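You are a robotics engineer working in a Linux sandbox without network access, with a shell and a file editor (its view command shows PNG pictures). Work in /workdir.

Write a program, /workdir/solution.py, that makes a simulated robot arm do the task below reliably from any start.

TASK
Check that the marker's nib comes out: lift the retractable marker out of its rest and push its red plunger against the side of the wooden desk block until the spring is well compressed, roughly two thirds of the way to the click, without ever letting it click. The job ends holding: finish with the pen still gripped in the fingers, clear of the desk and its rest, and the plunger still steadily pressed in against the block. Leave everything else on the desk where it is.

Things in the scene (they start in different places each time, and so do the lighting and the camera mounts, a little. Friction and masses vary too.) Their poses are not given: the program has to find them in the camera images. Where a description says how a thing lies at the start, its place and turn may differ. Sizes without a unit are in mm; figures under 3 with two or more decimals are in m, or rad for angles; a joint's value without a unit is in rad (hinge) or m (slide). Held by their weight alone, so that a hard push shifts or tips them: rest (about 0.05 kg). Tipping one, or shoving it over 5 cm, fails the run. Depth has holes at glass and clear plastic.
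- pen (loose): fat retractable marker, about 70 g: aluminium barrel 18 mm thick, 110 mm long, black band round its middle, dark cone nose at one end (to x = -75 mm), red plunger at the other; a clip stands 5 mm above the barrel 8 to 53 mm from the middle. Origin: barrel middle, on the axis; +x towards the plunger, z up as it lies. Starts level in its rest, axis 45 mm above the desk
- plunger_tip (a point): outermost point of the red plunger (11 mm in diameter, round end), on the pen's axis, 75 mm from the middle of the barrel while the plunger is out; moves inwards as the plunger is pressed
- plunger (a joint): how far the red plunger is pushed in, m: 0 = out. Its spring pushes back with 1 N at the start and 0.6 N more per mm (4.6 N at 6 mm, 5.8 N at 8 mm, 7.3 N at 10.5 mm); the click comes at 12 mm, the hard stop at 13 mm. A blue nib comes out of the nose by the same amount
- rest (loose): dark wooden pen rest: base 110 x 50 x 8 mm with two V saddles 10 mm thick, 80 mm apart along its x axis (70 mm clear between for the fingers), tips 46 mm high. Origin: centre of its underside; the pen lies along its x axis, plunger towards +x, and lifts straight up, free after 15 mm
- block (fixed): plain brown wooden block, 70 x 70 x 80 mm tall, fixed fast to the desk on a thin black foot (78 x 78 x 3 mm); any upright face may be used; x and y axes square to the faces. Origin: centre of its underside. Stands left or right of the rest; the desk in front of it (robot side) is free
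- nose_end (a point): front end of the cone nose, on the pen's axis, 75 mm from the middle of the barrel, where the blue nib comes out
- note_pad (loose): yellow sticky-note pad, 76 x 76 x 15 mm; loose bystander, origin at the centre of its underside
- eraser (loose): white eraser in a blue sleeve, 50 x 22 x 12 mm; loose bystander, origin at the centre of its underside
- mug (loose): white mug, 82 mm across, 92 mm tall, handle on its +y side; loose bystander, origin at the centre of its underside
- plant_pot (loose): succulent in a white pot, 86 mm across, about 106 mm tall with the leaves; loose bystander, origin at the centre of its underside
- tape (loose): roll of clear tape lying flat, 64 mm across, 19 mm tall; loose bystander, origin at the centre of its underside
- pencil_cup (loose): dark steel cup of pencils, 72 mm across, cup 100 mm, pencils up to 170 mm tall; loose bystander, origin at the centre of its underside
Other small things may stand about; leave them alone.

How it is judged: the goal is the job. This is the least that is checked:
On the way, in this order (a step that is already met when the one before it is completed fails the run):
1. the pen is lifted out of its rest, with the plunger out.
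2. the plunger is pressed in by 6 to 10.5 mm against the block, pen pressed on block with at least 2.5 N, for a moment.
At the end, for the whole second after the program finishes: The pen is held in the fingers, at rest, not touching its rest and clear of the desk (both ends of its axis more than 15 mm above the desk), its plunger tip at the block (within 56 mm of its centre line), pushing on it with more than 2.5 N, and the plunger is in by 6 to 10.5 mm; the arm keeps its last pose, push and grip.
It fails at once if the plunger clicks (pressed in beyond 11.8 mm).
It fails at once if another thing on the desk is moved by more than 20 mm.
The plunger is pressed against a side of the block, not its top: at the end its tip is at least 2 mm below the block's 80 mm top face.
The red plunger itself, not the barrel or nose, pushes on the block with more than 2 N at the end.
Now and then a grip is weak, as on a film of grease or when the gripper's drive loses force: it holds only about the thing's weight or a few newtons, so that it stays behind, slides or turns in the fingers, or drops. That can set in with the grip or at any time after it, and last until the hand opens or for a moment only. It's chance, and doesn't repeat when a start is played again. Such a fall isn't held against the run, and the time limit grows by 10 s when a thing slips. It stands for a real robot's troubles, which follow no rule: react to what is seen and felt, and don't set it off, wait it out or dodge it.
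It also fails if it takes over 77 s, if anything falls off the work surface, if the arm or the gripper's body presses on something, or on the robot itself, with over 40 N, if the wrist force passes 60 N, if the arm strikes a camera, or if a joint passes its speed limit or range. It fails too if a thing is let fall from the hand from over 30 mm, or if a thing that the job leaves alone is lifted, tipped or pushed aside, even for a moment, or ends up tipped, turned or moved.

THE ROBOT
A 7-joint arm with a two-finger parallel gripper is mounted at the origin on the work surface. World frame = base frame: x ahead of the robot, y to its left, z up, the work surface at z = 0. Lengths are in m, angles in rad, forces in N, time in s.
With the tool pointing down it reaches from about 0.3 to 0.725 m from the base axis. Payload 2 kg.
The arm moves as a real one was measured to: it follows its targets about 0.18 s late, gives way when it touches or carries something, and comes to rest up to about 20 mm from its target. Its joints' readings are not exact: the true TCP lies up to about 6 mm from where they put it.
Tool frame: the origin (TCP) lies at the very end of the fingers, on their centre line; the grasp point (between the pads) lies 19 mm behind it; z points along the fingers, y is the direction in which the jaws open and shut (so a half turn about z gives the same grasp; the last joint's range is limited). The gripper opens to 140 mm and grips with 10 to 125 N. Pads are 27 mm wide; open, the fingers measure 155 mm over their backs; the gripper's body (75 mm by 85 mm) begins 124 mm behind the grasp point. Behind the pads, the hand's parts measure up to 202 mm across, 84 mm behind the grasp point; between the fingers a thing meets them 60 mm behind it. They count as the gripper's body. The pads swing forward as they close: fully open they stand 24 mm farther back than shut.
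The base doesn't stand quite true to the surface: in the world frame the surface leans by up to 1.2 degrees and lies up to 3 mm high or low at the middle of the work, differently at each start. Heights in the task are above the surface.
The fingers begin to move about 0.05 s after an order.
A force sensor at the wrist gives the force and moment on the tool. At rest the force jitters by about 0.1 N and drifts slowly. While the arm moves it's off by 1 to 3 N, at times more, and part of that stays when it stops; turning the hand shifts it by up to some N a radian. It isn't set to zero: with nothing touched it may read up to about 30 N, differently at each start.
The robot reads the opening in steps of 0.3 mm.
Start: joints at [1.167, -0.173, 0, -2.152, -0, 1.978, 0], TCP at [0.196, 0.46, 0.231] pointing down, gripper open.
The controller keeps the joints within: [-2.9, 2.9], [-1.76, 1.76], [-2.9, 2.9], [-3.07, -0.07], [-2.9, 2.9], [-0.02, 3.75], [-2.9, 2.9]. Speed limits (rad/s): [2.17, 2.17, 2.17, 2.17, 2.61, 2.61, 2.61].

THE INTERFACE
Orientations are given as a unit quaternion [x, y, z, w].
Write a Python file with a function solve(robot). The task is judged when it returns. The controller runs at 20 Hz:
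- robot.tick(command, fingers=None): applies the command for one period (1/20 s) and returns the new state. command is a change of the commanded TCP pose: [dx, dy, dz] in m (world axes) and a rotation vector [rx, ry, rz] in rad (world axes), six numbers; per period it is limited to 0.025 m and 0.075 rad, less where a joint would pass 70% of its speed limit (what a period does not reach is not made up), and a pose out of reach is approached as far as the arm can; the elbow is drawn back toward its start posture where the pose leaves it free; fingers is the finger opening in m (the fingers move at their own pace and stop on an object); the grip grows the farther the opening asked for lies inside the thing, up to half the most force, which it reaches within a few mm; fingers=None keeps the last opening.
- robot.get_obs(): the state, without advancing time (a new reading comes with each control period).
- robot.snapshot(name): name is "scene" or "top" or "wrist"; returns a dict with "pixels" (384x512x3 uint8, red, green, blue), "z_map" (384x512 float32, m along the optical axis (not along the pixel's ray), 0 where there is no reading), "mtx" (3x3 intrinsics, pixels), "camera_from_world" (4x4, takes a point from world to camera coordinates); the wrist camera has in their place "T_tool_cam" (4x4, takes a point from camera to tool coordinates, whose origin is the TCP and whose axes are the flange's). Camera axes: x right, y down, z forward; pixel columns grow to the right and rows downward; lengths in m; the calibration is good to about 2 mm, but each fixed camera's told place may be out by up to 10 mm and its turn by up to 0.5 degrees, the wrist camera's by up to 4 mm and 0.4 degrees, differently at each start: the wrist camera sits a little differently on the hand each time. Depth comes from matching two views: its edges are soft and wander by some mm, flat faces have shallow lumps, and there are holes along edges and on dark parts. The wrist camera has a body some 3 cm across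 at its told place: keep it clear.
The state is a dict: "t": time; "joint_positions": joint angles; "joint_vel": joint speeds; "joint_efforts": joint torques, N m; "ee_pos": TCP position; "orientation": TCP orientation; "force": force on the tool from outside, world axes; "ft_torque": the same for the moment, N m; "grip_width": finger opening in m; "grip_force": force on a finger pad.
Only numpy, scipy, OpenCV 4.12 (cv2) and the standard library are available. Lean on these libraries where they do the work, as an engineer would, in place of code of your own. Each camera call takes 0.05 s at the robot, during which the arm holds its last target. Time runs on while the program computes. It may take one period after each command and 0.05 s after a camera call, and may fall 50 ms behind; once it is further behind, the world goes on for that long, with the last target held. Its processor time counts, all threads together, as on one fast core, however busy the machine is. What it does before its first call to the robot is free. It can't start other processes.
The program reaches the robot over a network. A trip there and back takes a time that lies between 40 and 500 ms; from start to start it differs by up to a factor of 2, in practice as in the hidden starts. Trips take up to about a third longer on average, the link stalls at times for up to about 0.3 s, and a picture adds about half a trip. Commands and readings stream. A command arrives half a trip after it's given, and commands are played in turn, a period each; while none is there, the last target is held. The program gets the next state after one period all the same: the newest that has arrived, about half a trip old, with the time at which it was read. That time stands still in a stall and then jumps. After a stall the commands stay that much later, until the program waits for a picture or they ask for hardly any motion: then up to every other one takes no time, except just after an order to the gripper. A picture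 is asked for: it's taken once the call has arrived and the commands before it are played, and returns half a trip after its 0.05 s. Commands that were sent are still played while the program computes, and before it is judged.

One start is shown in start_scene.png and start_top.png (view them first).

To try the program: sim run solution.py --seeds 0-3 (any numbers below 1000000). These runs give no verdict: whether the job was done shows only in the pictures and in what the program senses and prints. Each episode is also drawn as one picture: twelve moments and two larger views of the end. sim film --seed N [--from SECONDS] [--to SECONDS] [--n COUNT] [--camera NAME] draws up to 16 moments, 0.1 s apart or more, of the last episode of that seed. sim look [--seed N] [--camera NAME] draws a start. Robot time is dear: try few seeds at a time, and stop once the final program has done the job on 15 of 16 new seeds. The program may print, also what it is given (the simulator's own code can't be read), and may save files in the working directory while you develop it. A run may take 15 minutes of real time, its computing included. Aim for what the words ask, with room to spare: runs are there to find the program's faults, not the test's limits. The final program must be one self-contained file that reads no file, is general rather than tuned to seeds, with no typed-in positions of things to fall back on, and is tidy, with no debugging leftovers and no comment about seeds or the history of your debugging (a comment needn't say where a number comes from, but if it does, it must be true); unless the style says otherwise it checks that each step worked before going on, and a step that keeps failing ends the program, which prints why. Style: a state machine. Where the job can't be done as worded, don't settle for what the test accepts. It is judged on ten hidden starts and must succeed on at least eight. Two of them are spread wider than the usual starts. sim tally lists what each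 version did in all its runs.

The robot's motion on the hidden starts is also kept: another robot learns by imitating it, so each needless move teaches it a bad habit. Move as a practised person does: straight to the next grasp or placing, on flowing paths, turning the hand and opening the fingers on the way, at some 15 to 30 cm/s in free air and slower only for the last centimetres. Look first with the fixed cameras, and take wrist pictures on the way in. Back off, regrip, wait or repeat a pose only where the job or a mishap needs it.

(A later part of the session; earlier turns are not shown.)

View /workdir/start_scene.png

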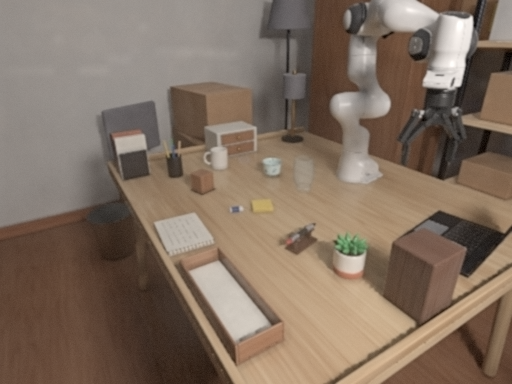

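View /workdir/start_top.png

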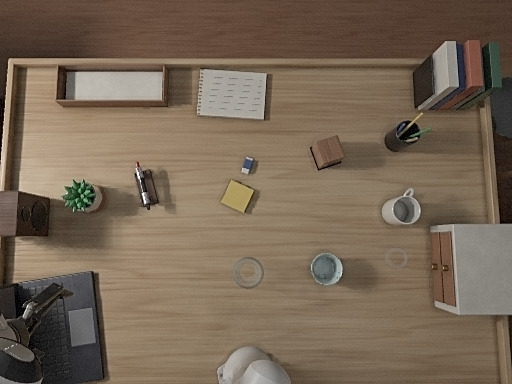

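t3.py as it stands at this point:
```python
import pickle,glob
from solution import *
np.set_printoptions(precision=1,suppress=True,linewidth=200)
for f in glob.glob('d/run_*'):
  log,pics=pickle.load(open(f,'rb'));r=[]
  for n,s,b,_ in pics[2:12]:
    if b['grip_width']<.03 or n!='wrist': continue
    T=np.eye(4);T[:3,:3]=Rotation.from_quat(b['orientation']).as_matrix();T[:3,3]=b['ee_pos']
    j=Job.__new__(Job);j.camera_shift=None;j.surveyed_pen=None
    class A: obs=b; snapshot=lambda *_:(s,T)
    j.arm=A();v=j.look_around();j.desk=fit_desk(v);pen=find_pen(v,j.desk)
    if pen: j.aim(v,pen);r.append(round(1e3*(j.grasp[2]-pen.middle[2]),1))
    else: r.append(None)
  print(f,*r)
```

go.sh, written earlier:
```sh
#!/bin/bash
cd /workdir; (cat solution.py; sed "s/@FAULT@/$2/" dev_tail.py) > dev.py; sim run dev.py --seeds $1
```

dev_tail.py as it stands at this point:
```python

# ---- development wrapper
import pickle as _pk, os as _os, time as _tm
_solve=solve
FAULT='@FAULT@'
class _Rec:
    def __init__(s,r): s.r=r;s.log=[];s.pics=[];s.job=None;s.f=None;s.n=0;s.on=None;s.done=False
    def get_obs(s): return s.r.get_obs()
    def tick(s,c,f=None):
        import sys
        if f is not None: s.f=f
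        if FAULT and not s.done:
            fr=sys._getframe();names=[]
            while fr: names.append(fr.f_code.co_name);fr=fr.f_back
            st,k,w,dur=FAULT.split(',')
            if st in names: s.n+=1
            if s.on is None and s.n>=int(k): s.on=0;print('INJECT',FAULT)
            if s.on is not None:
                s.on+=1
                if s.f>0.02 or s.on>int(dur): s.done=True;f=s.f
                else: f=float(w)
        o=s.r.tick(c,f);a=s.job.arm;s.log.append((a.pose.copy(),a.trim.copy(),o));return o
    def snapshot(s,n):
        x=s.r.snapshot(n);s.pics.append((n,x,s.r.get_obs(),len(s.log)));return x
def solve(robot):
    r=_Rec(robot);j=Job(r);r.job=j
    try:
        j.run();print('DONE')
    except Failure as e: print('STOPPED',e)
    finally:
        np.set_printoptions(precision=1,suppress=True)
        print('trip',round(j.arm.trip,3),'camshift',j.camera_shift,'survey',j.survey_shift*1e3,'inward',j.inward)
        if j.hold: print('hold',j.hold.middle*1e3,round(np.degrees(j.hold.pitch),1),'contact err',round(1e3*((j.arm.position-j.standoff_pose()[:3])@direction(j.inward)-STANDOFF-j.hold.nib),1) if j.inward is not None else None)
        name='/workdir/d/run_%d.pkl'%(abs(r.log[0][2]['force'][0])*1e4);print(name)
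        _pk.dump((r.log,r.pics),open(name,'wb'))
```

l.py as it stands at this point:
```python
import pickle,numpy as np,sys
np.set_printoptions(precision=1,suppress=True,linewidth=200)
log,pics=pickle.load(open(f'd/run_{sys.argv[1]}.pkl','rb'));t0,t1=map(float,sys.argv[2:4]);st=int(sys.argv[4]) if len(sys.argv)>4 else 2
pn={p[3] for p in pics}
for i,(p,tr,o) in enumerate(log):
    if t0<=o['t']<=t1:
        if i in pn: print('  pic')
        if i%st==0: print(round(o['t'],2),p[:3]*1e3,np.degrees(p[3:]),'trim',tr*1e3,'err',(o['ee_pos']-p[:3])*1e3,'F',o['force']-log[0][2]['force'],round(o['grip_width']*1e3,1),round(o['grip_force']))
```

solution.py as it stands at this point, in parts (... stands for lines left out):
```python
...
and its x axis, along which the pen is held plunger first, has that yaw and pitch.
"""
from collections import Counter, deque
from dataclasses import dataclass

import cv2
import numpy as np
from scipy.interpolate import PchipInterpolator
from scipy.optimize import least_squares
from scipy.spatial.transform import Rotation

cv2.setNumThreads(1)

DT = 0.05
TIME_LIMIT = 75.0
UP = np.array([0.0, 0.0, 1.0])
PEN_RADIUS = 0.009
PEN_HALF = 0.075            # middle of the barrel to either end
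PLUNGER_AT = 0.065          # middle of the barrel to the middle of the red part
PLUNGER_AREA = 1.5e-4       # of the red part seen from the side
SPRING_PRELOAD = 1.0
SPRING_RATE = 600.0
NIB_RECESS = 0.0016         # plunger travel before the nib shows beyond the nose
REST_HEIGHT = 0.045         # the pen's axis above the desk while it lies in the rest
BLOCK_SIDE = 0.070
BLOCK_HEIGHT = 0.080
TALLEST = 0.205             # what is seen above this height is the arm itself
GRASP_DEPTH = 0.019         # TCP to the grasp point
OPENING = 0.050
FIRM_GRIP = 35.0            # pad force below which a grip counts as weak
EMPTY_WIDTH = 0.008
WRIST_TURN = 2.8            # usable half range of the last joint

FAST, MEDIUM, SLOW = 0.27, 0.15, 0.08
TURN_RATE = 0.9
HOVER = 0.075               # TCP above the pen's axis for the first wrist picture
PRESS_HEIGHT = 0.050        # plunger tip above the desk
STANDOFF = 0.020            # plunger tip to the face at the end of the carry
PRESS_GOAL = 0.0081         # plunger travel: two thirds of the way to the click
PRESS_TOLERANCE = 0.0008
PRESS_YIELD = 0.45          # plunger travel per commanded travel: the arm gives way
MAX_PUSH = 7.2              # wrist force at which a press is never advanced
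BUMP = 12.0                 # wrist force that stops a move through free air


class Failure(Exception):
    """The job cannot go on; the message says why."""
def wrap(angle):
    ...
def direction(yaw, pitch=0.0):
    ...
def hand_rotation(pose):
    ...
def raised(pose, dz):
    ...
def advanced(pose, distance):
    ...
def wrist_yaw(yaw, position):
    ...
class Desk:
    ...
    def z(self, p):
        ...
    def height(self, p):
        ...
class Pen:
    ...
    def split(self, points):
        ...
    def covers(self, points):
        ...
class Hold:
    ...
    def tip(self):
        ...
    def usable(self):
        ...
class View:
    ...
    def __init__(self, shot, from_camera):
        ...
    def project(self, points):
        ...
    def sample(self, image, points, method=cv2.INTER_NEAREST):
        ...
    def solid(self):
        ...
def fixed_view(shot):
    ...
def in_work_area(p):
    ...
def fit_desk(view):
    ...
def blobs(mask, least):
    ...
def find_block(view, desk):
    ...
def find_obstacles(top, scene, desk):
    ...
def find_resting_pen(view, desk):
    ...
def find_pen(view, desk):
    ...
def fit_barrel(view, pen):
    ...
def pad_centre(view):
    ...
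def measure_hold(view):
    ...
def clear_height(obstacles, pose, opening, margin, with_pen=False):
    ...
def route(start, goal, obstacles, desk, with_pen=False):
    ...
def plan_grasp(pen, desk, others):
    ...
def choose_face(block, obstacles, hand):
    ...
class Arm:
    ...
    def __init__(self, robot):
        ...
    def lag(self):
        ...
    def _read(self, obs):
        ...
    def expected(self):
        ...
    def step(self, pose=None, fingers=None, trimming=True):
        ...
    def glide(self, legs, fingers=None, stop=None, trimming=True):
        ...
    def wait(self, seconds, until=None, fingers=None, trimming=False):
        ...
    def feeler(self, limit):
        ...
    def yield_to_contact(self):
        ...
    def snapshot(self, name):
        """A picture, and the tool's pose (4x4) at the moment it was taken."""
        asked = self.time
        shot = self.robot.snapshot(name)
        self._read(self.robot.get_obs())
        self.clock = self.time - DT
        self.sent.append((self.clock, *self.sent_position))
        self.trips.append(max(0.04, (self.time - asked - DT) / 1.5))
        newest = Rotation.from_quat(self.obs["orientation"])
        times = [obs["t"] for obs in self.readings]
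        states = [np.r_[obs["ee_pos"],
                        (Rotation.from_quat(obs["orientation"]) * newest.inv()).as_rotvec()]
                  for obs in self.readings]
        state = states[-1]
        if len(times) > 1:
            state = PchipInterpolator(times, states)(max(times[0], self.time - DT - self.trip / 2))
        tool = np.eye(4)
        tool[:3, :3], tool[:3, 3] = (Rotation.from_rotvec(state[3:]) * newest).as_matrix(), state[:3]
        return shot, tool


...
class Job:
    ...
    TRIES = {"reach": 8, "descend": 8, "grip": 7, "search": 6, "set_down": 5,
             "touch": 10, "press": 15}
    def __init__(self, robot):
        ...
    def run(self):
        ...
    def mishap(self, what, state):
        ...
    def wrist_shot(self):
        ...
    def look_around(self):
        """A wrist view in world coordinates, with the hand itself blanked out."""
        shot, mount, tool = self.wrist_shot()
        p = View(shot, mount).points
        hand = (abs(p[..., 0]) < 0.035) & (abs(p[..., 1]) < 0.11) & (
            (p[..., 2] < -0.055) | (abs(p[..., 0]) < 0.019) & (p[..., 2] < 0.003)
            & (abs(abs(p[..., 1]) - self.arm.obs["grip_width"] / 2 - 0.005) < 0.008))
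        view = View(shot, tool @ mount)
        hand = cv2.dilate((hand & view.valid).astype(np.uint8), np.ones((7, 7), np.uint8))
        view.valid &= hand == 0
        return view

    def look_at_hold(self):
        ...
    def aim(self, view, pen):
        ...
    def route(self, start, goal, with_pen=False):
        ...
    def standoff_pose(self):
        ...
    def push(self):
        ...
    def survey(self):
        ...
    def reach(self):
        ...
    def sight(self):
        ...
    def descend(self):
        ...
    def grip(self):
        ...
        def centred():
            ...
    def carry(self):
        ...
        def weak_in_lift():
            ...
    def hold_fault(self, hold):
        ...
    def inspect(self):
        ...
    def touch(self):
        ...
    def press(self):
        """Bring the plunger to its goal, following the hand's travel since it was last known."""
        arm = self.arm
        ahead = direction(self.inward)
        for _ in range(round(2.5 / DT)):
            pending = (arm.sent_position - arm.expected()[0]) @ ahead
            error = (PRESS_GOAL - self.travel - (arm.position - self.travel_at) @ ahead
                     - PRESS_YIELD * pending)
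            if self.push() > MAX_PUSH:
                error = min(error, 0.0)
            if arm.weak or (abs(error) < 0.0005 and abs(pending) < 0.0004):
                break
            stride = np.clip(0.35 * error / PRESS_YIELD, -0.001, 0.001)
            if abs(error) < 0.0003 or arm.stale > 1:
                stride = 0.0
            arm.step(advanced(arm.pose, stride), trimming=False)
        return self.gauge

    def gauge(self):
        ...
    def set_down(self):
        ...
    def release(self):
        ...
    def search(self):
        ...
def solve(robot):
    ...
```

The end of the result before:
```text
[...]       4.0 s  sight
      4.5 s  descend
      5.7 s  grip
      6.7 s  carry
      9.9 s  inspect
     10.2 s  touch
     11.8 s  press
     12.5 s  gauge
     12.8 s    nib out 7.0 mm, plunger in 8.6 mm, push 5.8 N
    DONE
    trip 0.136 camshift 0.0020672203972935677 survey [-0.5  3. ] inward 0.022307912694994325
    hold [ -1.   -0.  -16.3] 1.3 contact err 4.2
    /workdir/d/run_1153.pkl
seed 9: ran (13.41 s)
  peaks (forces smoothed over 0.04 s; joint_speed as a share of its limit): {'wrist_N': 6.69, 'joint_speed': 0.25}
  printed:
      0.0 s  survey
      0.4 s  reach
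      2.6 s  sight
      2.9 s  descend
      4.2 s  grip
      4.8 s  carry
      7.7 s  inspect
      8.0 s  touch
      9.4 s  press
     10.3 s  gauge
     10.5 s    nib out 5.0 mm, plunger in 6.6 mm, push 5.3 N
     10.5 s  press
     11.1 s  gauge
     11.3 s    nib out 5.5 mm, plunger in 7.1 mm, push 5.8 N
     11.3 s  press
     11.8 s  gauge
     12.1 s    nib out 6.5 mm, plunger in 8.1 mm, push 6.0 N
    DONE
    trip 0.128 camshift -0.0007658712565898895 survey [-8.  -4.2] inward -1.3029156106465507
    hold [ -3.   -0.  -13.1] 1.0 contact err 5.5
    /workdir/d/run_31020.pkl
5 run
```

```bash
cd /workdir; python3 l.py 31066 3.4 6.4;python3 l.py 31020 8.8 12.4; python3 t3.py; python3 - <<'E'
import pickle,glob
from solution import *
np.set_printoptions(precision=1,suppress=True,linewidth=200)
for f in ('31066','16775','31020','1153'):
  log,pics=pickle.load(open(f'd/run_{f}.pkl','rb'))
  for n,s,b,i in pics[2:5]:
    T=np.eye(4);T[:3,:3]=Rotation.from_quat(b['orientation']).as_matrix();T[:3,3]=b['ee_pos']
    v=View(s,T@s['T_tool_cam']);dk=fit_desk(v)
    P=View(s,s['T_tool_cam']).points[v.valid]*1e3
    q=P[(abs(P[:,0]+5)<8)&(P[:,2]>-90)&(P[:,2]<-60)&(abs(P[:,1])>35)&(abs(P[:,1])<50)]
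    print(f,'desk at tcp',round(dk.z(b['ee_pos'])*1e3,1),'tcp',round(b['ee_pos'][2]*1e3,1),'before',round(log[i-1][2]['ee_pos'][2]*1e3,1),'ledge',np.median(q[:,2]).round(1))
E
```

```bash
cd /workdir; ls -t pics | head -6
```

```text
3.45 [ 591.  -109.9  125.1] [-9.1  0. ] trim [2.8 1.2 0.7] err [-42.   43.9  37.6] F [0.3 0.6 2.5] 49.9 0
3.55 [ 591.  -109.9  124.4] [-9.1  0. ] trim [ 5.3 -0.5  2.9] err [-27.   23.8  33.9] F [ 0.5 -3.2 -0.9] 49.9 0
  pic
4.03 [ 591.1 -109.9  123.3] [-9.1  0. ] trim [ 8.8 -2.2  4.2] err [-7.   0.2 -2.2] F [ 0.1 -0.6 -0.7] 49.9 0
4.14 [ 591.7 -109.8  117.5] [-9.1  0. ] trim [ 9.7 -1.7  4.8] err [-5.4 -0.4  5.4] F [ 0.3 -0.3 -0.1] 49.9 0
4.24 [ 593.  -109.5  105.6] [-9.1  0. ] trim [ 9.8 -1.3  4.6] err [-4.5 -1.6 19.2] F [ 0.5 -0.2  0. ] 49.9 0
4.33 [ 594.3 -109.2   91.7] [-9.1  0. ] trim [ 9.7 -0.9  3.8] err [-4.1 -2.3 34.2] F [ 0.3 -0.3  0.9] 49.9 0
4.44 [ 595.2 -109.1   80. ] [-9.1  0. ] trim [ 9.3 -0.8  3.3] err [-4.6 -1.9 43.6] F [-0.7  0.2  1.2] 49.9 0
4.53 [ 595.4 -109.    70.9] [-9.1  0. ] trim [ 9.5 -0.8  3.2] err [-3.3 -1.4 46.3] F [-1.1 -0.5  1.1] 49.9 0
4.63 [ 595.5 -109.    62.8] [-9.1  0. ] trim [ 9.4 -0.8  3.1] err [-0.2 -1.  42.7] F [-0.4 -0.5  1.3] 49.9 0
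4.73 [ 595.5 -109.    54.8] [-9.1  0. ] trim [ 8.7 -0.7  3. ] err [ 2.1 -1.  36.4] F [0.  0.1 0.7] 49.9 0
4.84 [ 595.5 -109.    47.1] [-9.1  0. ] trim [ 7.9 -0.4  2.8] err [ 3.5 -1.4 29.8] F [ 1.1  0.  -0.5] 49.9 0
4.94 [ 595.5 -109.    41.2] [-9.1  0. ] trim [ 7.2 -0.1  2.7] err [ 4.  -1.9 25.2] F [ 0.7  0.3 -0.3] 49.9 0
5.04 [ 595.5 -109.    38.5] [-9.1  0. ] trim [6.6 0.4 2.7] err [ 4.  -2.3 19.5] F [ 0.6 -0.2  0.1] 49.9 0
5.14 [ 595.5 -109.    38.1] [-9.1  0. ] trim [6.  0.7 2.7] err [ 3.6 -2.2 12.9] F [ 0.5 -0.7 -0.7] 49.9 0
  pic
5.47 [ 595.5 -109.    38.1] [-9.1  0. ] trim [5.8 0.9 2.7] err [1.8 0.2 1.9] F [ 0.3 -0.4  0.2] 49.9 0
5.58 [ 595.5 -109.    38.1] [-9.1  0. ] trim [5.8 0.9 2.7] err [2.  0.2 1.9] F [ 0.2 -0.6  0.5] 42.2 0
5.65 [ 595.5 -109.    38.1] [-9.1  0. ] trim [5.8 0.9 2.7] err [2.1 0.3 1.8] F [ 0.2 -0.3  0.4] 23.4 0
5.78 [ 595.5 -109.    38.2] [-9.1  0. ] trim [5.8 0.9 2.7] err [2.6 0.9 2. ] F [-0.6 -1.1  1.7] 13.7 64
5.88 [ 595.5 -109.    39.8] [-9.1  0. ] trim [4.9 0.6 2. ] err [2.7 1.  0.3] F [-0.5 -0.7  3.7] 13.7 64
5.97 [ 595.5 -109.    44.7] [-9.1  0. ] trim [4.3 0.3 1.5] err [ 2.7  1.1 -4.5] F [-0.6 -0.8  3.7] 13.7 64
6.07 [ 595.5 -109.    52.6] [-9.1  0. ] trim [3.9 0.2 1.3] err [  2.8   1.1 -12.5] F [-0.6 -0.9  3.3] 13.7 64
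6.17 [ 595.5 -109.    63.4] [-9.1  0. ] trim [ 3.5 -0.   1.2] err [  2.8   1.1 -23.1] F [ 0.1 -0.7  1. ] 13.7 64
6.26 [ 595.  -108.4   77.2] [-9.1  0. ] trim [ 3.1 -0.2  1.3] err [  3.4   0.6 -36.6] F [ 0.  -0.1 -0.7] 13.7 64
6.37 [ 590.8 -103.3   90.6] [-8.6  0. ] trim [ 2.6 -0.4  1.4] err [  8.6  -4.5 -47.9] F [-0.2 -0.2 -1.5] 13.7 64
8.86 [ 492.5 -113.    41.5] [-74.7   0. ] trim [9.8 1.2 1.1] err [-7.   9.5  1.2] F [ 0.  -0.3 -1.3] 14.2 62
8.95 [ 493.2 -115.6   41.5] [-74.7   0. ] trim [10.2  1.1  1. ] err [-6.  10.   0.8] F [-0.9  0.  -1.6] 14.2 62
9.06 [ 493.9 -118.2   41.5] [-74.7   0. ] trim [10.3  1.   1. ] err [-4.7  9.9  0.4] F [-0.9 -0.2 -1.7] 14.2 62
9.16 [ 494.6 -120.8   41.5] [-74.7   0. ] trim [10.3  1.   1. ] err [-3.8  9.8  0.1] F [-0.5  0.6 -0.9] 14.2 62
9.25 [ 495.3 -123.3   41.5] [-74.7   0. ] trim [10.3  1.   1. ] err [-3.3  9.8 -0.1] F [-0.9 -0.5 -0.8] 14.2 62
9.35 [ 496.  -125.9   41.5] [-74.7   0. ] trim [10.3  1.   1. ] err [-3.  10.1 -0.4] F [-1.3  1.3 -0.7] 14.2 62
9.46 [ 496.7 -128.2   41.5] [-74.7   0. ] trim [10.3  1.   1. ] err [-3.1 11.5 -0.8] F [-1.7  1.8 -0.6] 14.2 62
9.54 [ 497.2 -130.1   41.5] [-74.7   0. ] trim [10.3  1.   1. ] err [-3.3 12.9 -1. ] F [-1.8  2.2 -0.5] 14.2 62
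9.65 [ 497.7 -132.    41.5] [-74.7   0. ] trim [10.3  1.   1. ] err [-3.3 13.7 -1.2] F [-2.1  2.9 -0.3] 14.2 62
9.75 [ 498.2 -133.8   41.5] [-74.7   0. ] trim [10.3  1.   1. ] err [-3.4 14.5 -1.3] F [-2.1  3.3  0.2] 14.2 62
9.85 [ 498.5 -134.7   41.5] [-74.7   0. ] trim [10.3  1.   1. ] err [-3.2 14.6 -1.5] F [-2.4  3.5  0.5] 14.2 62
9.96 [ 498.6 -135.2   41.5] [-74.7   0. ] trim [10.3  1.   1. ] err [-3.  14.3 -1.7] F [-2.2  4.3  0. ] 14.2 62
10.04 [ 498.6 -135.2   41.5] [-74.7   0. ] trim [10.3  1.   1. ] err [-2.7 13.8 -1.8] F [-3.1  4.6  0.4] 14.2 62
10.16 [ 498.6 -135.2   41.5] [-74.7   0. ] trim [10.3  1.   1. ] err [-2.4 13.4 -2. ] F [-3.1  4.8  0.5] 14.2 62
10.26 [ 498.7 -135.4   41.5] [-74.7   0. ] trim [10.3  1.   1. ] err [-2.3 13.6 -2.2] F [-2.9  4.9  0.4] 14.2 62
  pic
10.6 [ 499.1 -137.1   41.5] [-74.7   0. ] trim [10.3  1.   1. ] err [-2.6 15.4 -2.3] F [-2.9  4.9  0.3] 14.2 62
10.69 [ 499.3 -137.9   41.5] [-74.7   0. ] trim [10.3  1.   1. ] err [-2.8 16.2 -2.3] F [-3.1  4.7  0.2] 14.2 62
10.8 [ 499.4 -138.1   41.5] [-74.7   0. ] trim [10.3  1.   1. ] err [-2.8 16.3 -2.3] F [-3.1  5.   0.2] 14.2 62
10.91 [ 499.4 -138.1   41.5] [-74.7   0. ] trim [10.3  1.   1. ] err [-2.6 15.7 -2.4] F [-2.9  4.9  0.5] 14.2 62
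11.0 [ 499.4 -138.1   41.5] [-74.7   0. ] trim [10.3  1.   1. ] err [-2.5 15.3 -2.4] F [-3.2  5.4  0.7] 14.2 62
  pic
11.36 [ 499.7 -139.1   41.5] [-74.7   0. ] trim [10.3  1.   1. ] err [-2.4 16.6 -2.8] F [-3.3  5.1  0.5] 14.2 62
11.46 [ 499.9 -140.    41.5] [-74.7   0. ] trim [10.3  1.   1. ] err [-2.6 17.4 -2.8] F [-3.   5.3  0.5] 14.2 62
11.54 [ 499.9 -140.    41.5] [-74.7   0. ] trim [10.3  1.   1. ] err [-2.6 17.4 -2.8] F [-3.2  5.4  0.6] 14.2 62
11.65 [ 500.  -140.3   41.5] [-74.7   0. ] trim [10.3  1.   1. ] err [-2.6 17.3 -2.8] F [-3.6  5.4  0.3] 14.2 62
11.74 [ 500.  -140.3   41.5] [-74.7   0. ] trim [10.3  1.   1. ] err [-2.5 16.9 -2.8] F [-3.4  5.7  0.4] 14.2 62
d/run_31066.pkl -19.0 -19.0
d/run_16775.pkl -19.0 2.2
d/run_1153.pkl -19.0 1.7
d/run_8367.pkl -19.0 -19.0
d/run_31020.pkl -19.0 -19.0
d/run_12446.pkl -19.0 -19.0 -19.0 -19.0
d/run_2104.pkl -19.0 -19.0
d/run_26981.pkl -19.0 -19.0
d/run_70233.pkl -19.0 -19.0
31066 desk at tcp -1.1 tcp 122.4 before 158.3 ledge -86.1
31066 desk at tcp 1.9 tcp 40.8 before 51.0 ledge -86.1
31066 desk at tcp 4.8 tcp 54.8 before 67.0 ledge -84.1
16775 desk at tcp 2.3 tcp 117.7 before 146.6 ledge -84.3
16775 desk at tcp 5.0 tcp 40.2 before 47.2 ledge -84.3
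16775 desk at tcp -0.5 tcp 46.5 before 53.4 ledge -84.0
31020 desk at tcp -8.6 tcp 114.0 before 138.6 ledge -84.3
31020 desk at tcp -3.7 tcp 30.5 before 39.1 ledge -84.1
31020 desk at tcp -2.4 tcp 46.7 before 56.9 ledge -82.5
1153 desk at tcp -4.4 tcp 115.0 before 154.6 ledge -83.7
1153 desk at tcp -2.2 tcp 38.1 before 48.1 ledge -83.7
1153 desk at tcp -1.0 tcp 43.3 before 55.3 ledge -83.2
```

```text
film_28_9.png
film_28_8.png
film_28_7.png
film_28_6.png
film_28_5.png
film_23_4.png
```

```bash
cd /workdir; python3 - <<'E'
s=open('solution.py').read()
def rep(a,b):
    global s
    assert a in s,a
    s=s.replace(a,b)
a=s.index("        asked = self.time\n");b=s.index("        return shot, tool\n")
s=s[:a]+'''        before = self.obs
        shot = self.robot.snapshot(name)
        self._read(self.robot.get_obs())
        self.clock = self.time - DT
        self.sent.append((self.clock, *self.sent_position))
        elapsed = max(self.time - before["t"], DT)
        self.trips.append(max(0.04, (elapsed - DT) / 1.5))
        # The picture is older than the newest reading, and the arm was still settling.
        age = min(DT + self.trip / 2, elapsed)
        share = np.expm1(age / SETTLING) / np.expm1(elapsed / SETTLING)
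        turns = Rotation.from_quat([self.obs["orientation"], before["orientation"]])
        tool = np.eye(4)
        tool[:3, :3] = turns.mean([1 - share, share]).as_matrix()
        tool[:3, 3] = self.position + share * (before["ee_pos"] - self.position)
'''+s[b:]
rep("from scipy.interpolate import PchipInterpolator\n","")
rep("TURN_RATE = 0.9\n","TURN_RATE = 0.9\nSETTLING = 0.17             # time constant with which the arm closes in on a held target\n")
rep("abs(error) < 0.0005 and abs(pending) < 0.0004","abs(error) < 0.0003 and abs(pending) < 0.0005")
rep("if abs(error) < 0.0003 or arm.stale > 1","if abs(error) < 0.0001 or arm.stale > 1")
rep("PRESS_YIELD = 0.45 ","PRESS_YIELD = 0.40 ")
rep("PRESS_TOLERANCE = 0.0008","PRESS_TOLERANCE = 0.0009")
open('solution.py','w').write(s)
E
python3 - <<'E'
import pickle,glob
from solution import *
np.set_printoptions(precision=1,suppress=True,linewidth=200)
I=[]
for f in ('16775','1153','31066'):
    log,pics=pickle.load(open(f'd/run_{f}.pkl','rb'));n,s,b,_=pics[3]
    T=np.eye(4);T[:3,:3]=Rotation.from_quat(b['orientation']).as_matrix();T[:3,3]=b['ee_pos']
    j=Job.__new__(Job);j.camera_shift=None;j.surveyed_pen=None
    class A: obs=b; snapshot=lambda *_:(s,T)
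    j.arm=A();v=j.look_around();j.desk=fit_desk(v);pen=find_pen(v,j.desk);j.aim(v,pen)
    print((pen.middle-b['ee_pos'])*1e3,(j.grasp[:3]-pen.middle)*1e3)
    im=s['pixels'][...,::-1].copy();im[~v.valid]//=3
    m=v.solid()&(j.desk.height(v.points)>.025)&~pen.covers(v.points.reshape(-1,3)).reshape(384,512);im[m]=(0,255,0)
    I.append(cv2.resize(im[100:350,170:340],None,fx=3,fy=3,interpolation=0))
cv2.imwrite('m.png',np.hstack(I))
E
```

View /workdir/m.png

```text
[ -1.2 -11.9   9.8] [31.6  4.8  2.2]
[  0.6 -10.8   4.8] [32.   1.5  1.7]
[-2.3 -0.8  6.2] [  0.   0. -19.]
```

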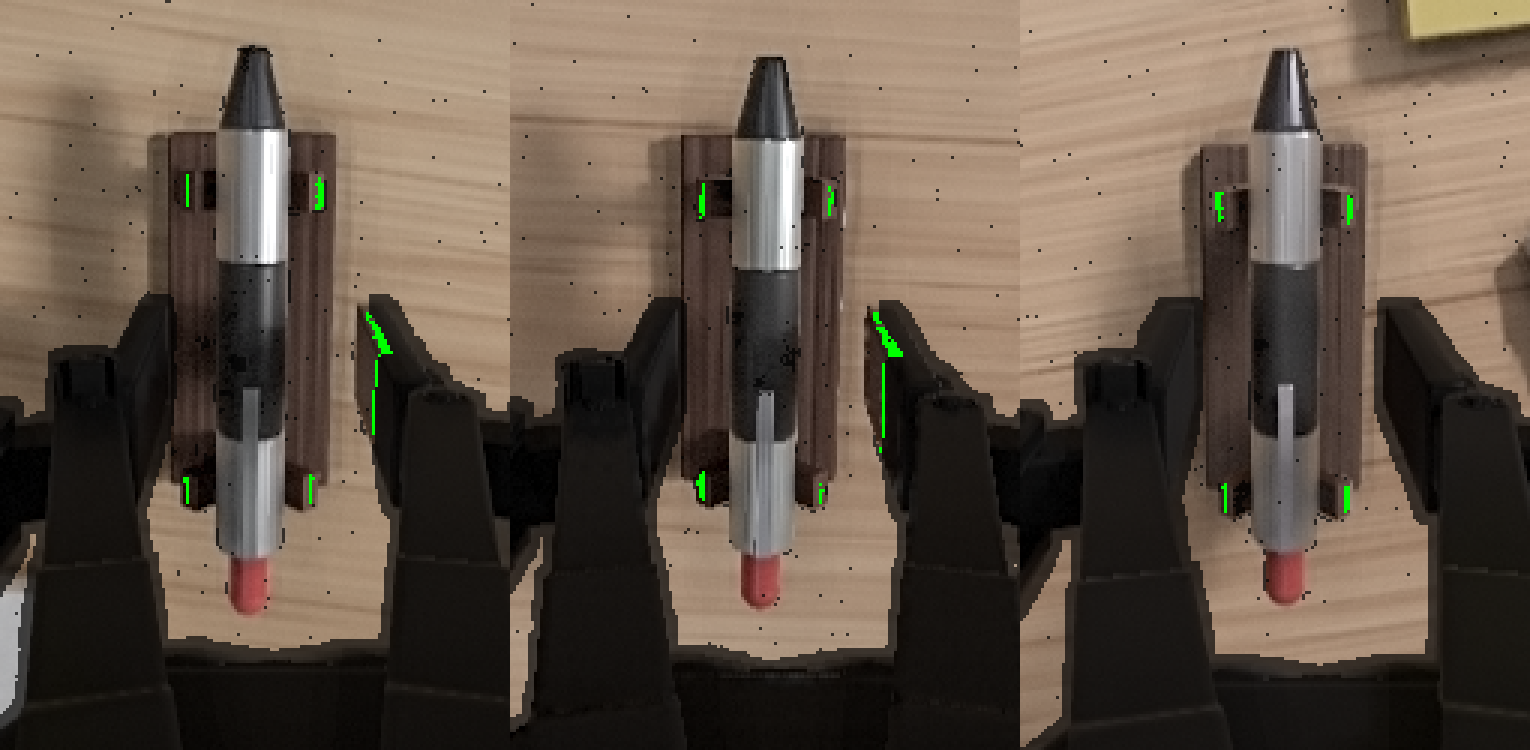

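```bash
cd /workdir; sed -i 's|self.arm.obs\["grip_width"\] / 2 - 0.005) < 0.008))|self.arm.obs["grip_width"] / 2 - 0.006) < 0.010))|' solution.py
python3 - <<'E'
s=open('dev_tail.py').read()
s=s.replace("st,k,w,dur=FAULT.split(',')","st,k,w,dur=FAULT.split(',')[:4]")
s=s.replace("    def get_obs(s): return s.r.get_obs()","""    def sp(s,o):
        if FAULT.endswith('g') and s.on is not None and not s.done: o=dict(o);o['grip_force']=62.
        return o
    def get_obs(s): return s.sp(s.r.get_obs())""").replace("a.trim.copy(),o));return o","a.trim.copy(),o));return s.sp(o)")
open('dev_tail.py','w').write(s)
E
./go.sh 10-11 carry,28,0.035,4; ./go.sh 12-12 touch,15,0.0178,1000;  ./go.sh 13-13 touch,15,0.0178,1000,g
```

```text
seed 10: ran (17.5 s)
  peaks (forces smoothed over 0.04 s; joint_speed as a share of its limit): {'wrist_N': 6.81, 'joint_speed': 0.45}
  printed:
      0.0 s  survey
      0.4 s  reach
      3.6 s  sight
      4.0 s  descend
      5.2 s  grip
      6.0 s  carry
    INJECT carry,28,0.035,4
      7.9 s    the pen is no longer in the fingers
      7.9 s  search
      8.8 s  reach
      9.5 s  sight
      9.7 s  descend
     10.8 s  grip
     11.6 s  carry
     13.4 s  inspect
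     13.8 s  touch
     15.2 s  press
     15.9 s  gauge
     16.1 s    nib out 6.0 mm, plunger in 7.6 mm, push 5.3 N
    DONE
    trip 0.122 camshift 0.0035613998770713806 survey [ 5.2 -2.8] inward -0.5399031804239822
    hold [-4.7 -0.  -5.6] 1.0 contact err 1.2
    /workdir/d/run_20066.pkl
seed 11: ran (28.37 s, 0.05 s of it while the program computed)
  peaks (forces smoothed over 0.04 s; joint_speed as a share of its limit): {'wrist_N': 6.19, 'joint_speed': 0.59}
  printed:
      0.0 s  survey
      0.3 s  reach
      3.7 s  sight
      4.1 s  descend
      5.4 s  grip
      5.9 s  carry
    INJECT carry,28,0.035,4
      7.7 s    the pen is no longer in the fingers
      7.7 s  search
      8.7 s  reach
     11.4 s  sight
     11.6 s    the pen is not under the hand
     11.6 s  search
     12.5 s  reach
     13.6 s  sight
     13.8 s  descend
     14.5 s  grip
     16.5 s    the fingers closed on nothing
     16.5 s  search
     17.8 s  reach
     20.2 s  sight
     20.5 s    the pen is not under the hand
     20.5 s  search
     21.6 s  reach
     22.5 s  sight
     22.7 s    the pen is not under the hand
     22.7 s  search
     23.8 s  reach
     24.7 s  sight
     24.9 s    the pen is not under the hand
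     24.9 s  search
     25.9 s  reach
     26.9 s  sight
     27.0 s    the pen is not under the hand
    STOPPED step 'search' keeps failing (last trouble: the pen is not under the hand)
    trip 0.094 camshift -0.0005982872098684311 survey [13.5 -6.3] inward -0.625849713808428
    hold [ -1.1  -0.  -14.8] 0.0 contact err 106.2
    /workdir/d/run_46311.pkl
seed 10 drawn, picture: /workdir/pics/film_30_10.png
seed 11 drawn, picture: /workdir/pics/film_30_11.png
2 run
seed 12: ran (19.92 s)
  peaks (forces smoothed over 0.04 s; joint_speed as a share of its limit): {'wrist_N': 5.71, 'joint_speed': 0.26}
  printed:
      0.0 s  survey
      0.4 s  reach
      2.6 s  sight
      2.9 s  descend
      4.2 s  grip
      4.9 s  carry
      8.0 s  inspect
      8.7 s  touch
    INJECT touch,15,0.0178,1000
      9.7 s    the spring is not felt
      9.7 s  gauge
     10.0 s    the grip has gone weak
     10.0 s  set_down
     12.3 s  release
     12.7 s  sight
     13.0 s  descend
     13.5 s  grip
     14.1 s  carry
     15.4 s  inspect
     15.7 s  touch
     17.1 s  press
     18.3 s  gauge
     18.6 s    nib out 6.5 mm, plunger in 8.1 mm, push 5.8 N
    DONE
    trip 0.158 camshift 0.001416318118572235 survey [ 1.5 -4.1] inward -0.10413492494427778
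    hold [-3.2 -0.  -9.4] 2.4 contact err 2.3
    /workdir/d/run_23780.pkl
seed 12 drawn, picture: /workdir/pics/film_31_12.png
1 run
seed 13: ran (15.12 s)
  peaks (forces smoothed over 0.04 s; joint_speed as a share of its limit): {'wrist_N': 5.55, 'joint_speed': 0.29}
  printed:
      0.0 s  survey
      0.3 s  reach
      2.9 s  sight
      3.1 s  descend
      4.4 s  grip
      5.0 s  carry
      7.6 s  inspect
      7.9 s  touch
    INJECT touch,15,0.0178,1000,g
      9.1 s  press
     11.6 s  gauge
     11.8 s    the pen slid in the fingers
     11.8 s    nib out 3.8 mm, plunger in 5.3 mm, push 3.7 N
     11.8 s  press
     13.4 s  gauge
     13.8 s    nib out 5.8 mm, plunger in 7.3 mm, push 5.3 N
    DONE
    trip 0.117 camshift -0.0010932357981801033 survey [-6.  -5.7] inward -0.25136126106463763
    hold [ -4.7  -0.  -16.9] 9.5 contact err 4.9
    /workdir/d/run_14910.pkl
seed 13 drawn, picture: /workdir/pics/film_32_13.png
1 run
```

View /workdir/pics/film_30_11.png

```bash
cd /workdir; cat > pv.py <<'E'
import pickle,sys,cv2,numpy as np
log,pics=pickle.load(open(f'd/run_{sys.argv[1]}.pkl','rb'));I=[]
for k in range(int(sys.argv[2]),min(len(pics),int(sys.argv[2])+9)):
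    n,s,b,_=pics[k];im=s['pixels'][...,::-1].copy();cv2.putText(im,f"{k} {n} {b['t']:.1f}",(5,20),0,.6,(0,255,0),2);I.append(im)
I+=[I[0]*0]*(9-len(I))
cv2.imwrite('m.png',np.vstack([np.hstack(I[i:i+3]) for i in(0,3,6)]))
E
python3 pv.py 46311 4; python3 l.py 14910 8.6 14 3;  python3 l.py 23780 9.5 15.6 3
```

View /workdir/m.png

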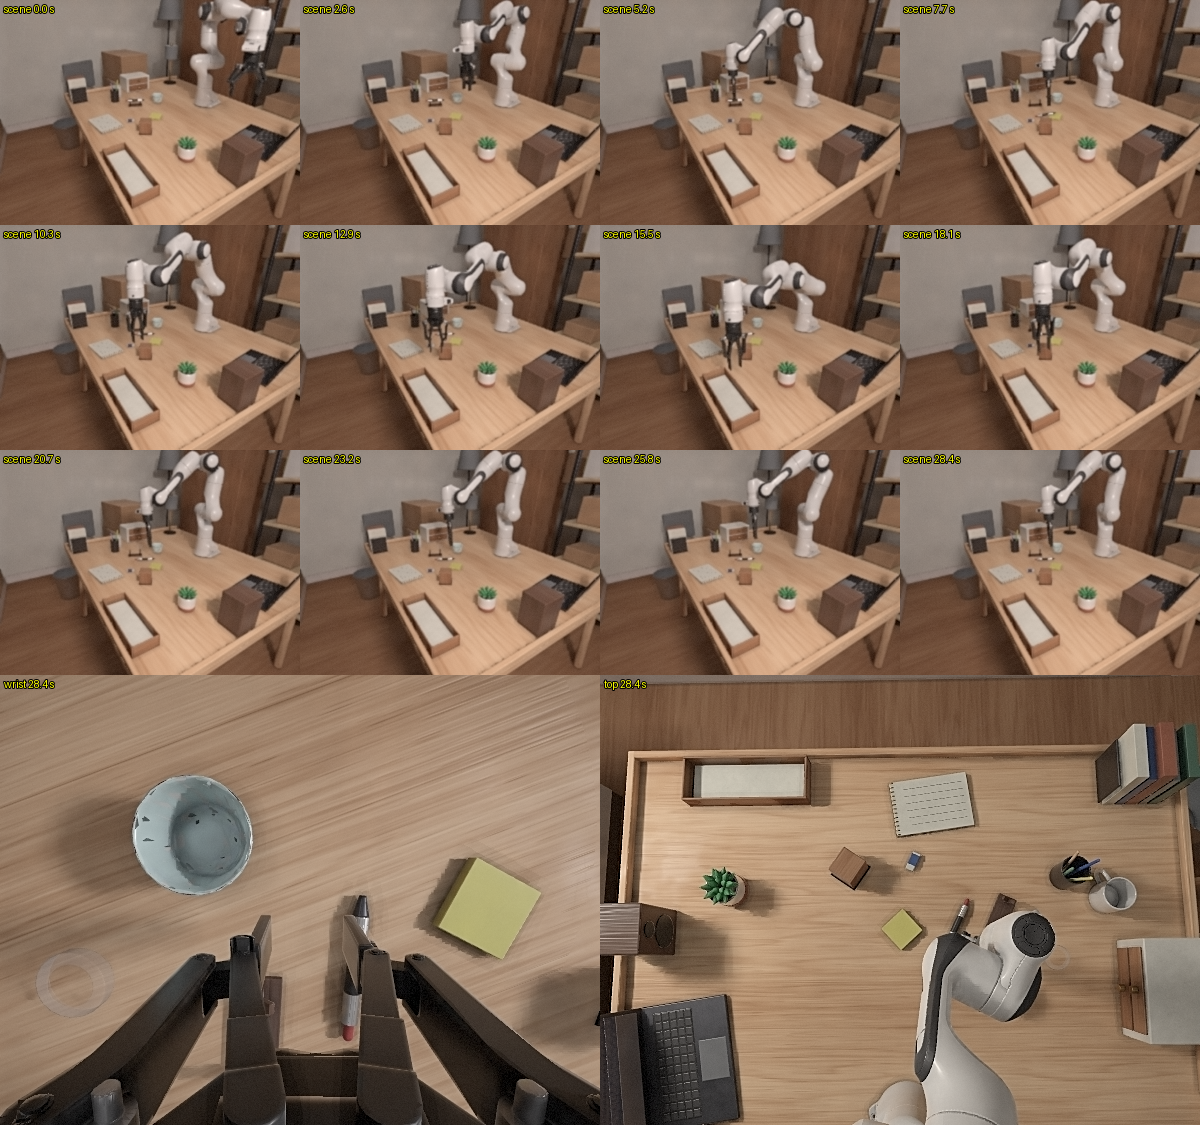

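```text
8.62 [ 518.5 -190.9   30.8] [-14.4   0. ] trim [ 7.3 -2.4  1. ] err [-10.7   2.    2.4] F [ 0.8  0.4 -0.3] 14.5 62
8.78 [ 522.4 -191.9   30.8] [-14.4   0. ] trim [ 7.6 -2.2  1. ] err [-9.7  1.6  0.4] F [ 0.   0.9 -0.6] 17.4 8
8.93 [ 526.4 -192.9   30.8] [-14.4   0. ] trim [ 7.6 -2.2  1. ] err [-8.7  1.4 -0.6] F [-0.9  0.9 -0.9] 18.0 2
9.07 [ 530.3 -193.9   30.8] [-14.4   0. ] trim [ 7.6 -2.2  1. ] err [-9.2  1.6 -1.6] F [-1.4  1.1 -0.1] 18.0 2
9.23 [ 533.2 -194.7   30.8] [-14.4   0. ] trim [ 7.6 -2.2  1. ] err [-10.6   2.   -3.4] F [-2.7  1.  -0.8] 18.0 2
9.38 [ 536.2 -195.4   30.8] [-14.4   0. ] trim [ 7.6 -2.2  1. ] err [-12.1   2.5  -4.4] F [-3.5  1.1 -0.8] 18.0 2
9.53 [ 538.4 -196.    30.8] [-14.4   0. ] trim [ 7.6 -2.2  1. ] err [-13.    2.8  -5.2] F [-3.6  0.5 -0.6] 18.0 2
9.68 [ 538.9 -196.1   30.8] [-14.4   0. ] trim [ 7.6 -2.2  1. ] err [-12.1   2.6  -5.8] F [-3.9  1.2 -0.7] 18.0 2
9.83 [ 538.4 -196.    30.8] [-14.4   0. ] trim [ 7.6 -2.2  1. ] err [-10.2   2.1  -6.5] F [-3.9  1.3 -0.8] 18.0 2
9.99 [ 537.  -195.7   30.8] [-14.4   0. ] trim [ 7.6 -2.2  1. ] err [-8.   1.7 -7.1] F [-4.2  1.1 -1. ] 18.0 2
10.13 [ 535.9 -195.4   30.8] [-14.4   0. ] trim [ 7.6 -2.2  1. ] err [-6.9  1.5 -7.4] F [-4.   0.9 -0.9] 18.0 2
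10.28 [ 535.1 -195.2   30.8] [-14.4   0. ] trim [ 7.6 -2.2  1. ] err [-6.1  1.4 -7.4] F [-4.1  0.9 -0.7] 18.0 2
10.43 [ 533.9 -194.9   30.8] [-14.4   0. ] trim [ 7.6 -2.2  1. ] err [-4.9  1.2 -7.5] F [-4.2  0.9 -1. ] 18.0 3
10.58 [ 533.  -194.6   30.8] [-14.4   0. ] trim [ 7.6 -2.2  1. ] err [-3.9  1.  -7.5] F [-4.1  0.8 -0.9] 18.0 3
10.73 [ 532.  -194.4   30.8] [-14.4   0. ] trim [ 7.6 -2.2  1. ] err [-3.   0.9 -7.6] F [-4.1  0.9 -1. ] 18.0 3
10.87 [ 531.  -194.1   30.8] [-14.4   0. ] trim [ 7.6 -2.2  1. ] err [-2.   0.6 -7.6] F [-4.1  0.8 -0.9] 18.0 3
11.04 [ 530.2 -193.9   30.8] [-14.4   0. ] trim [ 7.6 -2.2  1. ] err [-1.2  0.4 -7.7] F [-4.   1.1 -1. ] 18.0 3
11.18 [ 529.2 -193.7   30.8] [-14.4   0. ] trim [ 7.6 -2.2  1. ] err [-0.3  0.1 -7.7] F [-3.9  0.9 -1.1] 18.0 3
11.32 [ 528.4 -193.4   30.8] [-14.4   0. ] trim [ 7.6 -2.2  1. ] err [ 0.5 -0.2 -7.7] F [-3.9  1.  -0.9] 18.0 3
11.48 [ 527.6 -193.2   30.8] [-14.4   0. ] trim [ 7.6 -2.2  1. ] err [ 1.2 -0.4 -7.9] F [-3.9  1.  -1.1] 18.0 3
  pic
11.91 [ 528.2 -193.4   30.8] [-14.4   0. ] trim [ 7.6 -2.2  1. ] err [-0.2 -0.  -8.4] F [-3.4  0.7 -1. ] 18.0 3
12.07 [ 531.1 -194.1   30.8] [-14.4   0. ] trim [ 7.6 -2.2  1. ] err [-3.1  0.7 -8.4] F [-3.5  0.6 -0.9] 18.0 3
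12.21 [ 533.7 -194.8   30.8] [-14.4   0. ] trim [ 7.6 -2.2  1. ] err [-5.6  1.5 -8.4] F [-3.5  0.7 -0.9] 18.0 3
12.36 [ 535.9 -195.4   30.8] [-14.4   0. ] trim [ 7.6 -2.2  1. ] err [-7.8  2.1 -8.4] F [-3.5  0.6 -1. ] 18.0 3
12.51 [ 538.5 -196.    30.8] [-14.4   0. ] trim [ 7.6 -2.2  1. ] err [-10.4   2.8  -8.4] F [-3.5  0.5 -1. ] 18.0 3
12.66 [ 540.6 -196.6   30.8] [-14.4   0. ] trim [ 7.6 -2.2  1. ] err [-11.9   3.3  -8. ] F [-3.8  0.4 -1. ] 18.0 3
12.81 [ 541.3 -196.8   30.8] [-14.4   0. ] trim [ 7.6 -2.2  1. ] err [-11.7   3.1  -7.4] F [-4.4  0.9 -1.2] 18.0 3
12.96 [ 542.  -196.9   30.8] [-14.4   0. ] trim [ 7.6 -2.2  1. ] err [-12.    3.2  -7.3] F [-4.6  1.  -0.9] 18.0 3
13.12 [ 542.6 -197.1   30.8] [-14.4   0. ] trim [ 7.6 -2.2  1. ] err [-12.4   3.2  -7.6] F [-4.8  0.5 -0.9] 18.0 3
13.26 [ 542.7 -197.1   30.8] [-14.4   0. ] trim [ 7.6 -2.2  1. ] err [-12.2   3.1  -7.8] F [-5.   0.7 -0.8] 18.0 3
9.54 [ 485.5 -162.9   29.3] [-6.  -4.7] trim [ 4.8 -1.3  1.6] err [-4.1 -0.4 -2.8] F [-0.  -0.  -0.7] 14.2 67
9.68 [ 488.9 -163.3   29.3] [-6.  -4.7] trim [ 4.8 -1.3  1.6] err [-5.   0.2 -2. ] F [ 0.1  0.  -0.9] 17.7 6
  pic
10.11 [ 487.2 -163.1   29.3] [-6.  -4.5] trim [ 5.  -1.4  2.1] err [ 0.4  0.2 -1.8] F [-1.6  0.4 -0.6] 18.0 2
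10.26 [ 478.9 -162.3   29.3] [-6.  -3.2] trim [ 5.5 -1.5  2.7] err [ 8.8 -0.6 -2.3] F [-1.5  0.5 -0.6] 18.0 2
10.4 [ 467.1 -161.    29.3] [-6.  -1.6] trim [ 5.6 -1.6  3.3] err [20.4 -1.9 -2.4] F [-1.4  0.7 -0.2] 18.0 2
10.53 [ 458.4 -160.1   29.3] [-6.  -0.3] trim [ 5.5 -1.5  3.8] err [27.4 -3.2 -3.3] F [-0.   0.2 -0.2] 18.0 2
10.7 [ 456.4 -159.9   29.3] [-6. -0.] trim [ 5.4 -1.2  4.6] err [23.3 -4.6 -5.8] F [ 0.3 -0.1 -0.3] 18.0 2
10.86 [ 456.3 -159.9   28.7] [-6.  0.] trim [ 5.3 -0.7  5.8] err [12.7 -3.3 -5.3] F [-0.3  0.3 -0.8] 18.0 2
11.01 [ 456.3 -159.9   22.7] [-6.  0.] trim [ 4.3 -0.5  6.7] err [ 6.1 -0.5  3.6] F [ 0.3  0.2 -0.4] 18.0 2
11.16 [ 456.3 -159.9   11.4] [-6.  0.] trim [ 2.6 -0.9  6.6] err [ 4.7  1.6 17.7] F [ 0.  -0.  -0.6] 18.0 2
11.31 [ 456.3 -159.9    3. ] [-6.  0.] trim [ 1.7 -1.7  6. ] err [ 4.3  2.4 24.7] F [-0.   0.6 -0.8] 18.0 2
11.44 [ 456.3 -159.9    1.2] [-6.  0.] trim [ 1.5 -2.3  5.8] err [ 1.7  2.7 21.5] F [-0.4 -0.1  0.1] 18.0 2
11.6 [ 456.3 -159.9    1.2] [-6.  0.] trim [ 2.3 -2.7  5.4] err [-1.8  2.2 12.4] F [-0.6  0.3  0.4] 18.0 2
11.75 [ 456.3 -159.9    1.2] [-6.  0.] trim [ 3.3 -2.8  4.5] err [-3.3  1.5  6.3] F [-0.7  0.8 -0.8] 18.0 2
11.88 [ 456.3 -159.9    1.2] [-6.  0.] trim [ 4.1 -3.1  2.8] err [-3.5  1.3  4.7] F [-0.   0.3 -0.6] 18.0 2
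12.06 [ 456.3 -159.9    1.2] [-6.  0.] trim [ 4.7 -3.5  1.9] err [-2.9  1.5  4.7] F [ 0.1  0.2 -0.2] 18.0 2
12.19 [ 456.3 -159.9    1.2] [-6.  0.] trim [ 5.2 -3.9  1.1] err [-2.4  1.6  4.2] F [-0.1  0.2 -0.5] 18.0 2
12.35 [ 456.3 -159.9    1.2] [-6.  0.] trim [ 5.7 -4.2  0.4] err [-2.3  1.5  2.9] F [ 0.1  0.2 -0.9] 18.0 2
12.48 [ 456.3 -159.9    1.2] [-6.  0.] trim [ 5.9 -4.4  0.2] err [-2.3  1.4  2.3] F [-1.5  0.9  3.6] 18.0 5
12.62 [ 456.3 -159.9    1.2] [-6.  0.] trim [ 5.9 -4.4  0.2] err [-1.9  1.8  2.3] F [-0.4  1.   0.2] 29.9 0
  pic
13.12 [ 456.3 -159.8    1.7] [-6.1  0. ] trim [ 6.2 -4.6 -0. ] err [-1.7  1.1  0.8] F [-0.2  0.6  0. ] 49.9 0
13.28 [ 455.8 -159.     4.3] [-6.6  0. ] trim [ 6.9 -5.  -0.5] err [-1.2  0.4 -1.9] F [-0.2  0.5  0. ] 49.9 0
13.43 [ 455.5 -158.5    5.8] [-6.9  0. ] trim [ 7.2 -5.3 -0.7] err [-0.9  0.  -3.3] F [-0.1  0.5  0.1] 49.9 0
  pic
13.85 [ 455.5 -158.5    5.8] [-6.9  0. ] trim [ 7.4 -5.5 -0.7] err [ 0.2 -0.6 -2.7] F [-0.2  0.3  0.4] 49.9 0
14.0 [ 455.5 -158.5    5.8] [-6.9  0. ] trim [ 7.4 -5.5 -0.7] err [ 0.2 -0.7 -2.6] F [-0.2  0.5  0.1] 42.2 0
14.14 [ 455.5 -158.5    5.8] [-6.9  0. ] trim [ 7.4 -5.5 -0.7] err [ 1.7 -2.7 -1.4] F [0.1 0.2 0.8] 13.7 64
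14.3 [ 455.5 -158.5    7.5] [-6.9  0. ] trim [ 6.7 -4.6 -0.3] err [ 2.2 -2.1 -3. ] F [-0.2  0.3 -0.5] 13.7 64
14.44 [ 455.5 -158.5   16. ] [-6.9  0. ] trim [ 6.  -4.2  0.1] err [  2.4  -1.4 -11.5] F [-0.1  0.4 -0.7] 13.7 64
14.59 [ 455.5 -158.5   31. ] [-6.9  0. ] trim [ 5.5 -4.1  0.5] err [  2.5  -1.1 -26.5] F [-0.1  0.3 -0.5] 13.7 64
14.75 [ 455.1 -158.8   52.6] [-6.6  0. ] trim [ 5.  -4.1  0.8] err [  3.8  -0.7 -47. ] F [-0.1  0.6 -1.5] 13.7 64
14.89 [ 456.5 -159.7   64.3] [-6.1  0. ] trim [ 3.6 -3.7  1. ] err [  5.7  -0.6 -51.5] F [-1.4  0.4 -0.9] 13.7 64
15.05 [ 461.9 -160.5   57.3] [-6.  0.] trim [ 1.4 -3.   1.1] err [  1.6  -0.1 -25.6] F [-0.7 -0.7 -2.2] 13.7 64
15.2 [ 466.7 -161.    49.3] [-6.  0.] trim [-0.8 -2.5  1.3] err [-1.7 -0.2  2.8] F [0.1 0.2 0.5] 13.7 64
15.35 [ 468.  -161.1   47. ] [-6.  0.] trim [-2.4 -2.3  2.7] err [-1.6 -0.  11.4] F [-0.6 -0.1 -0.5] 13.7 64
```

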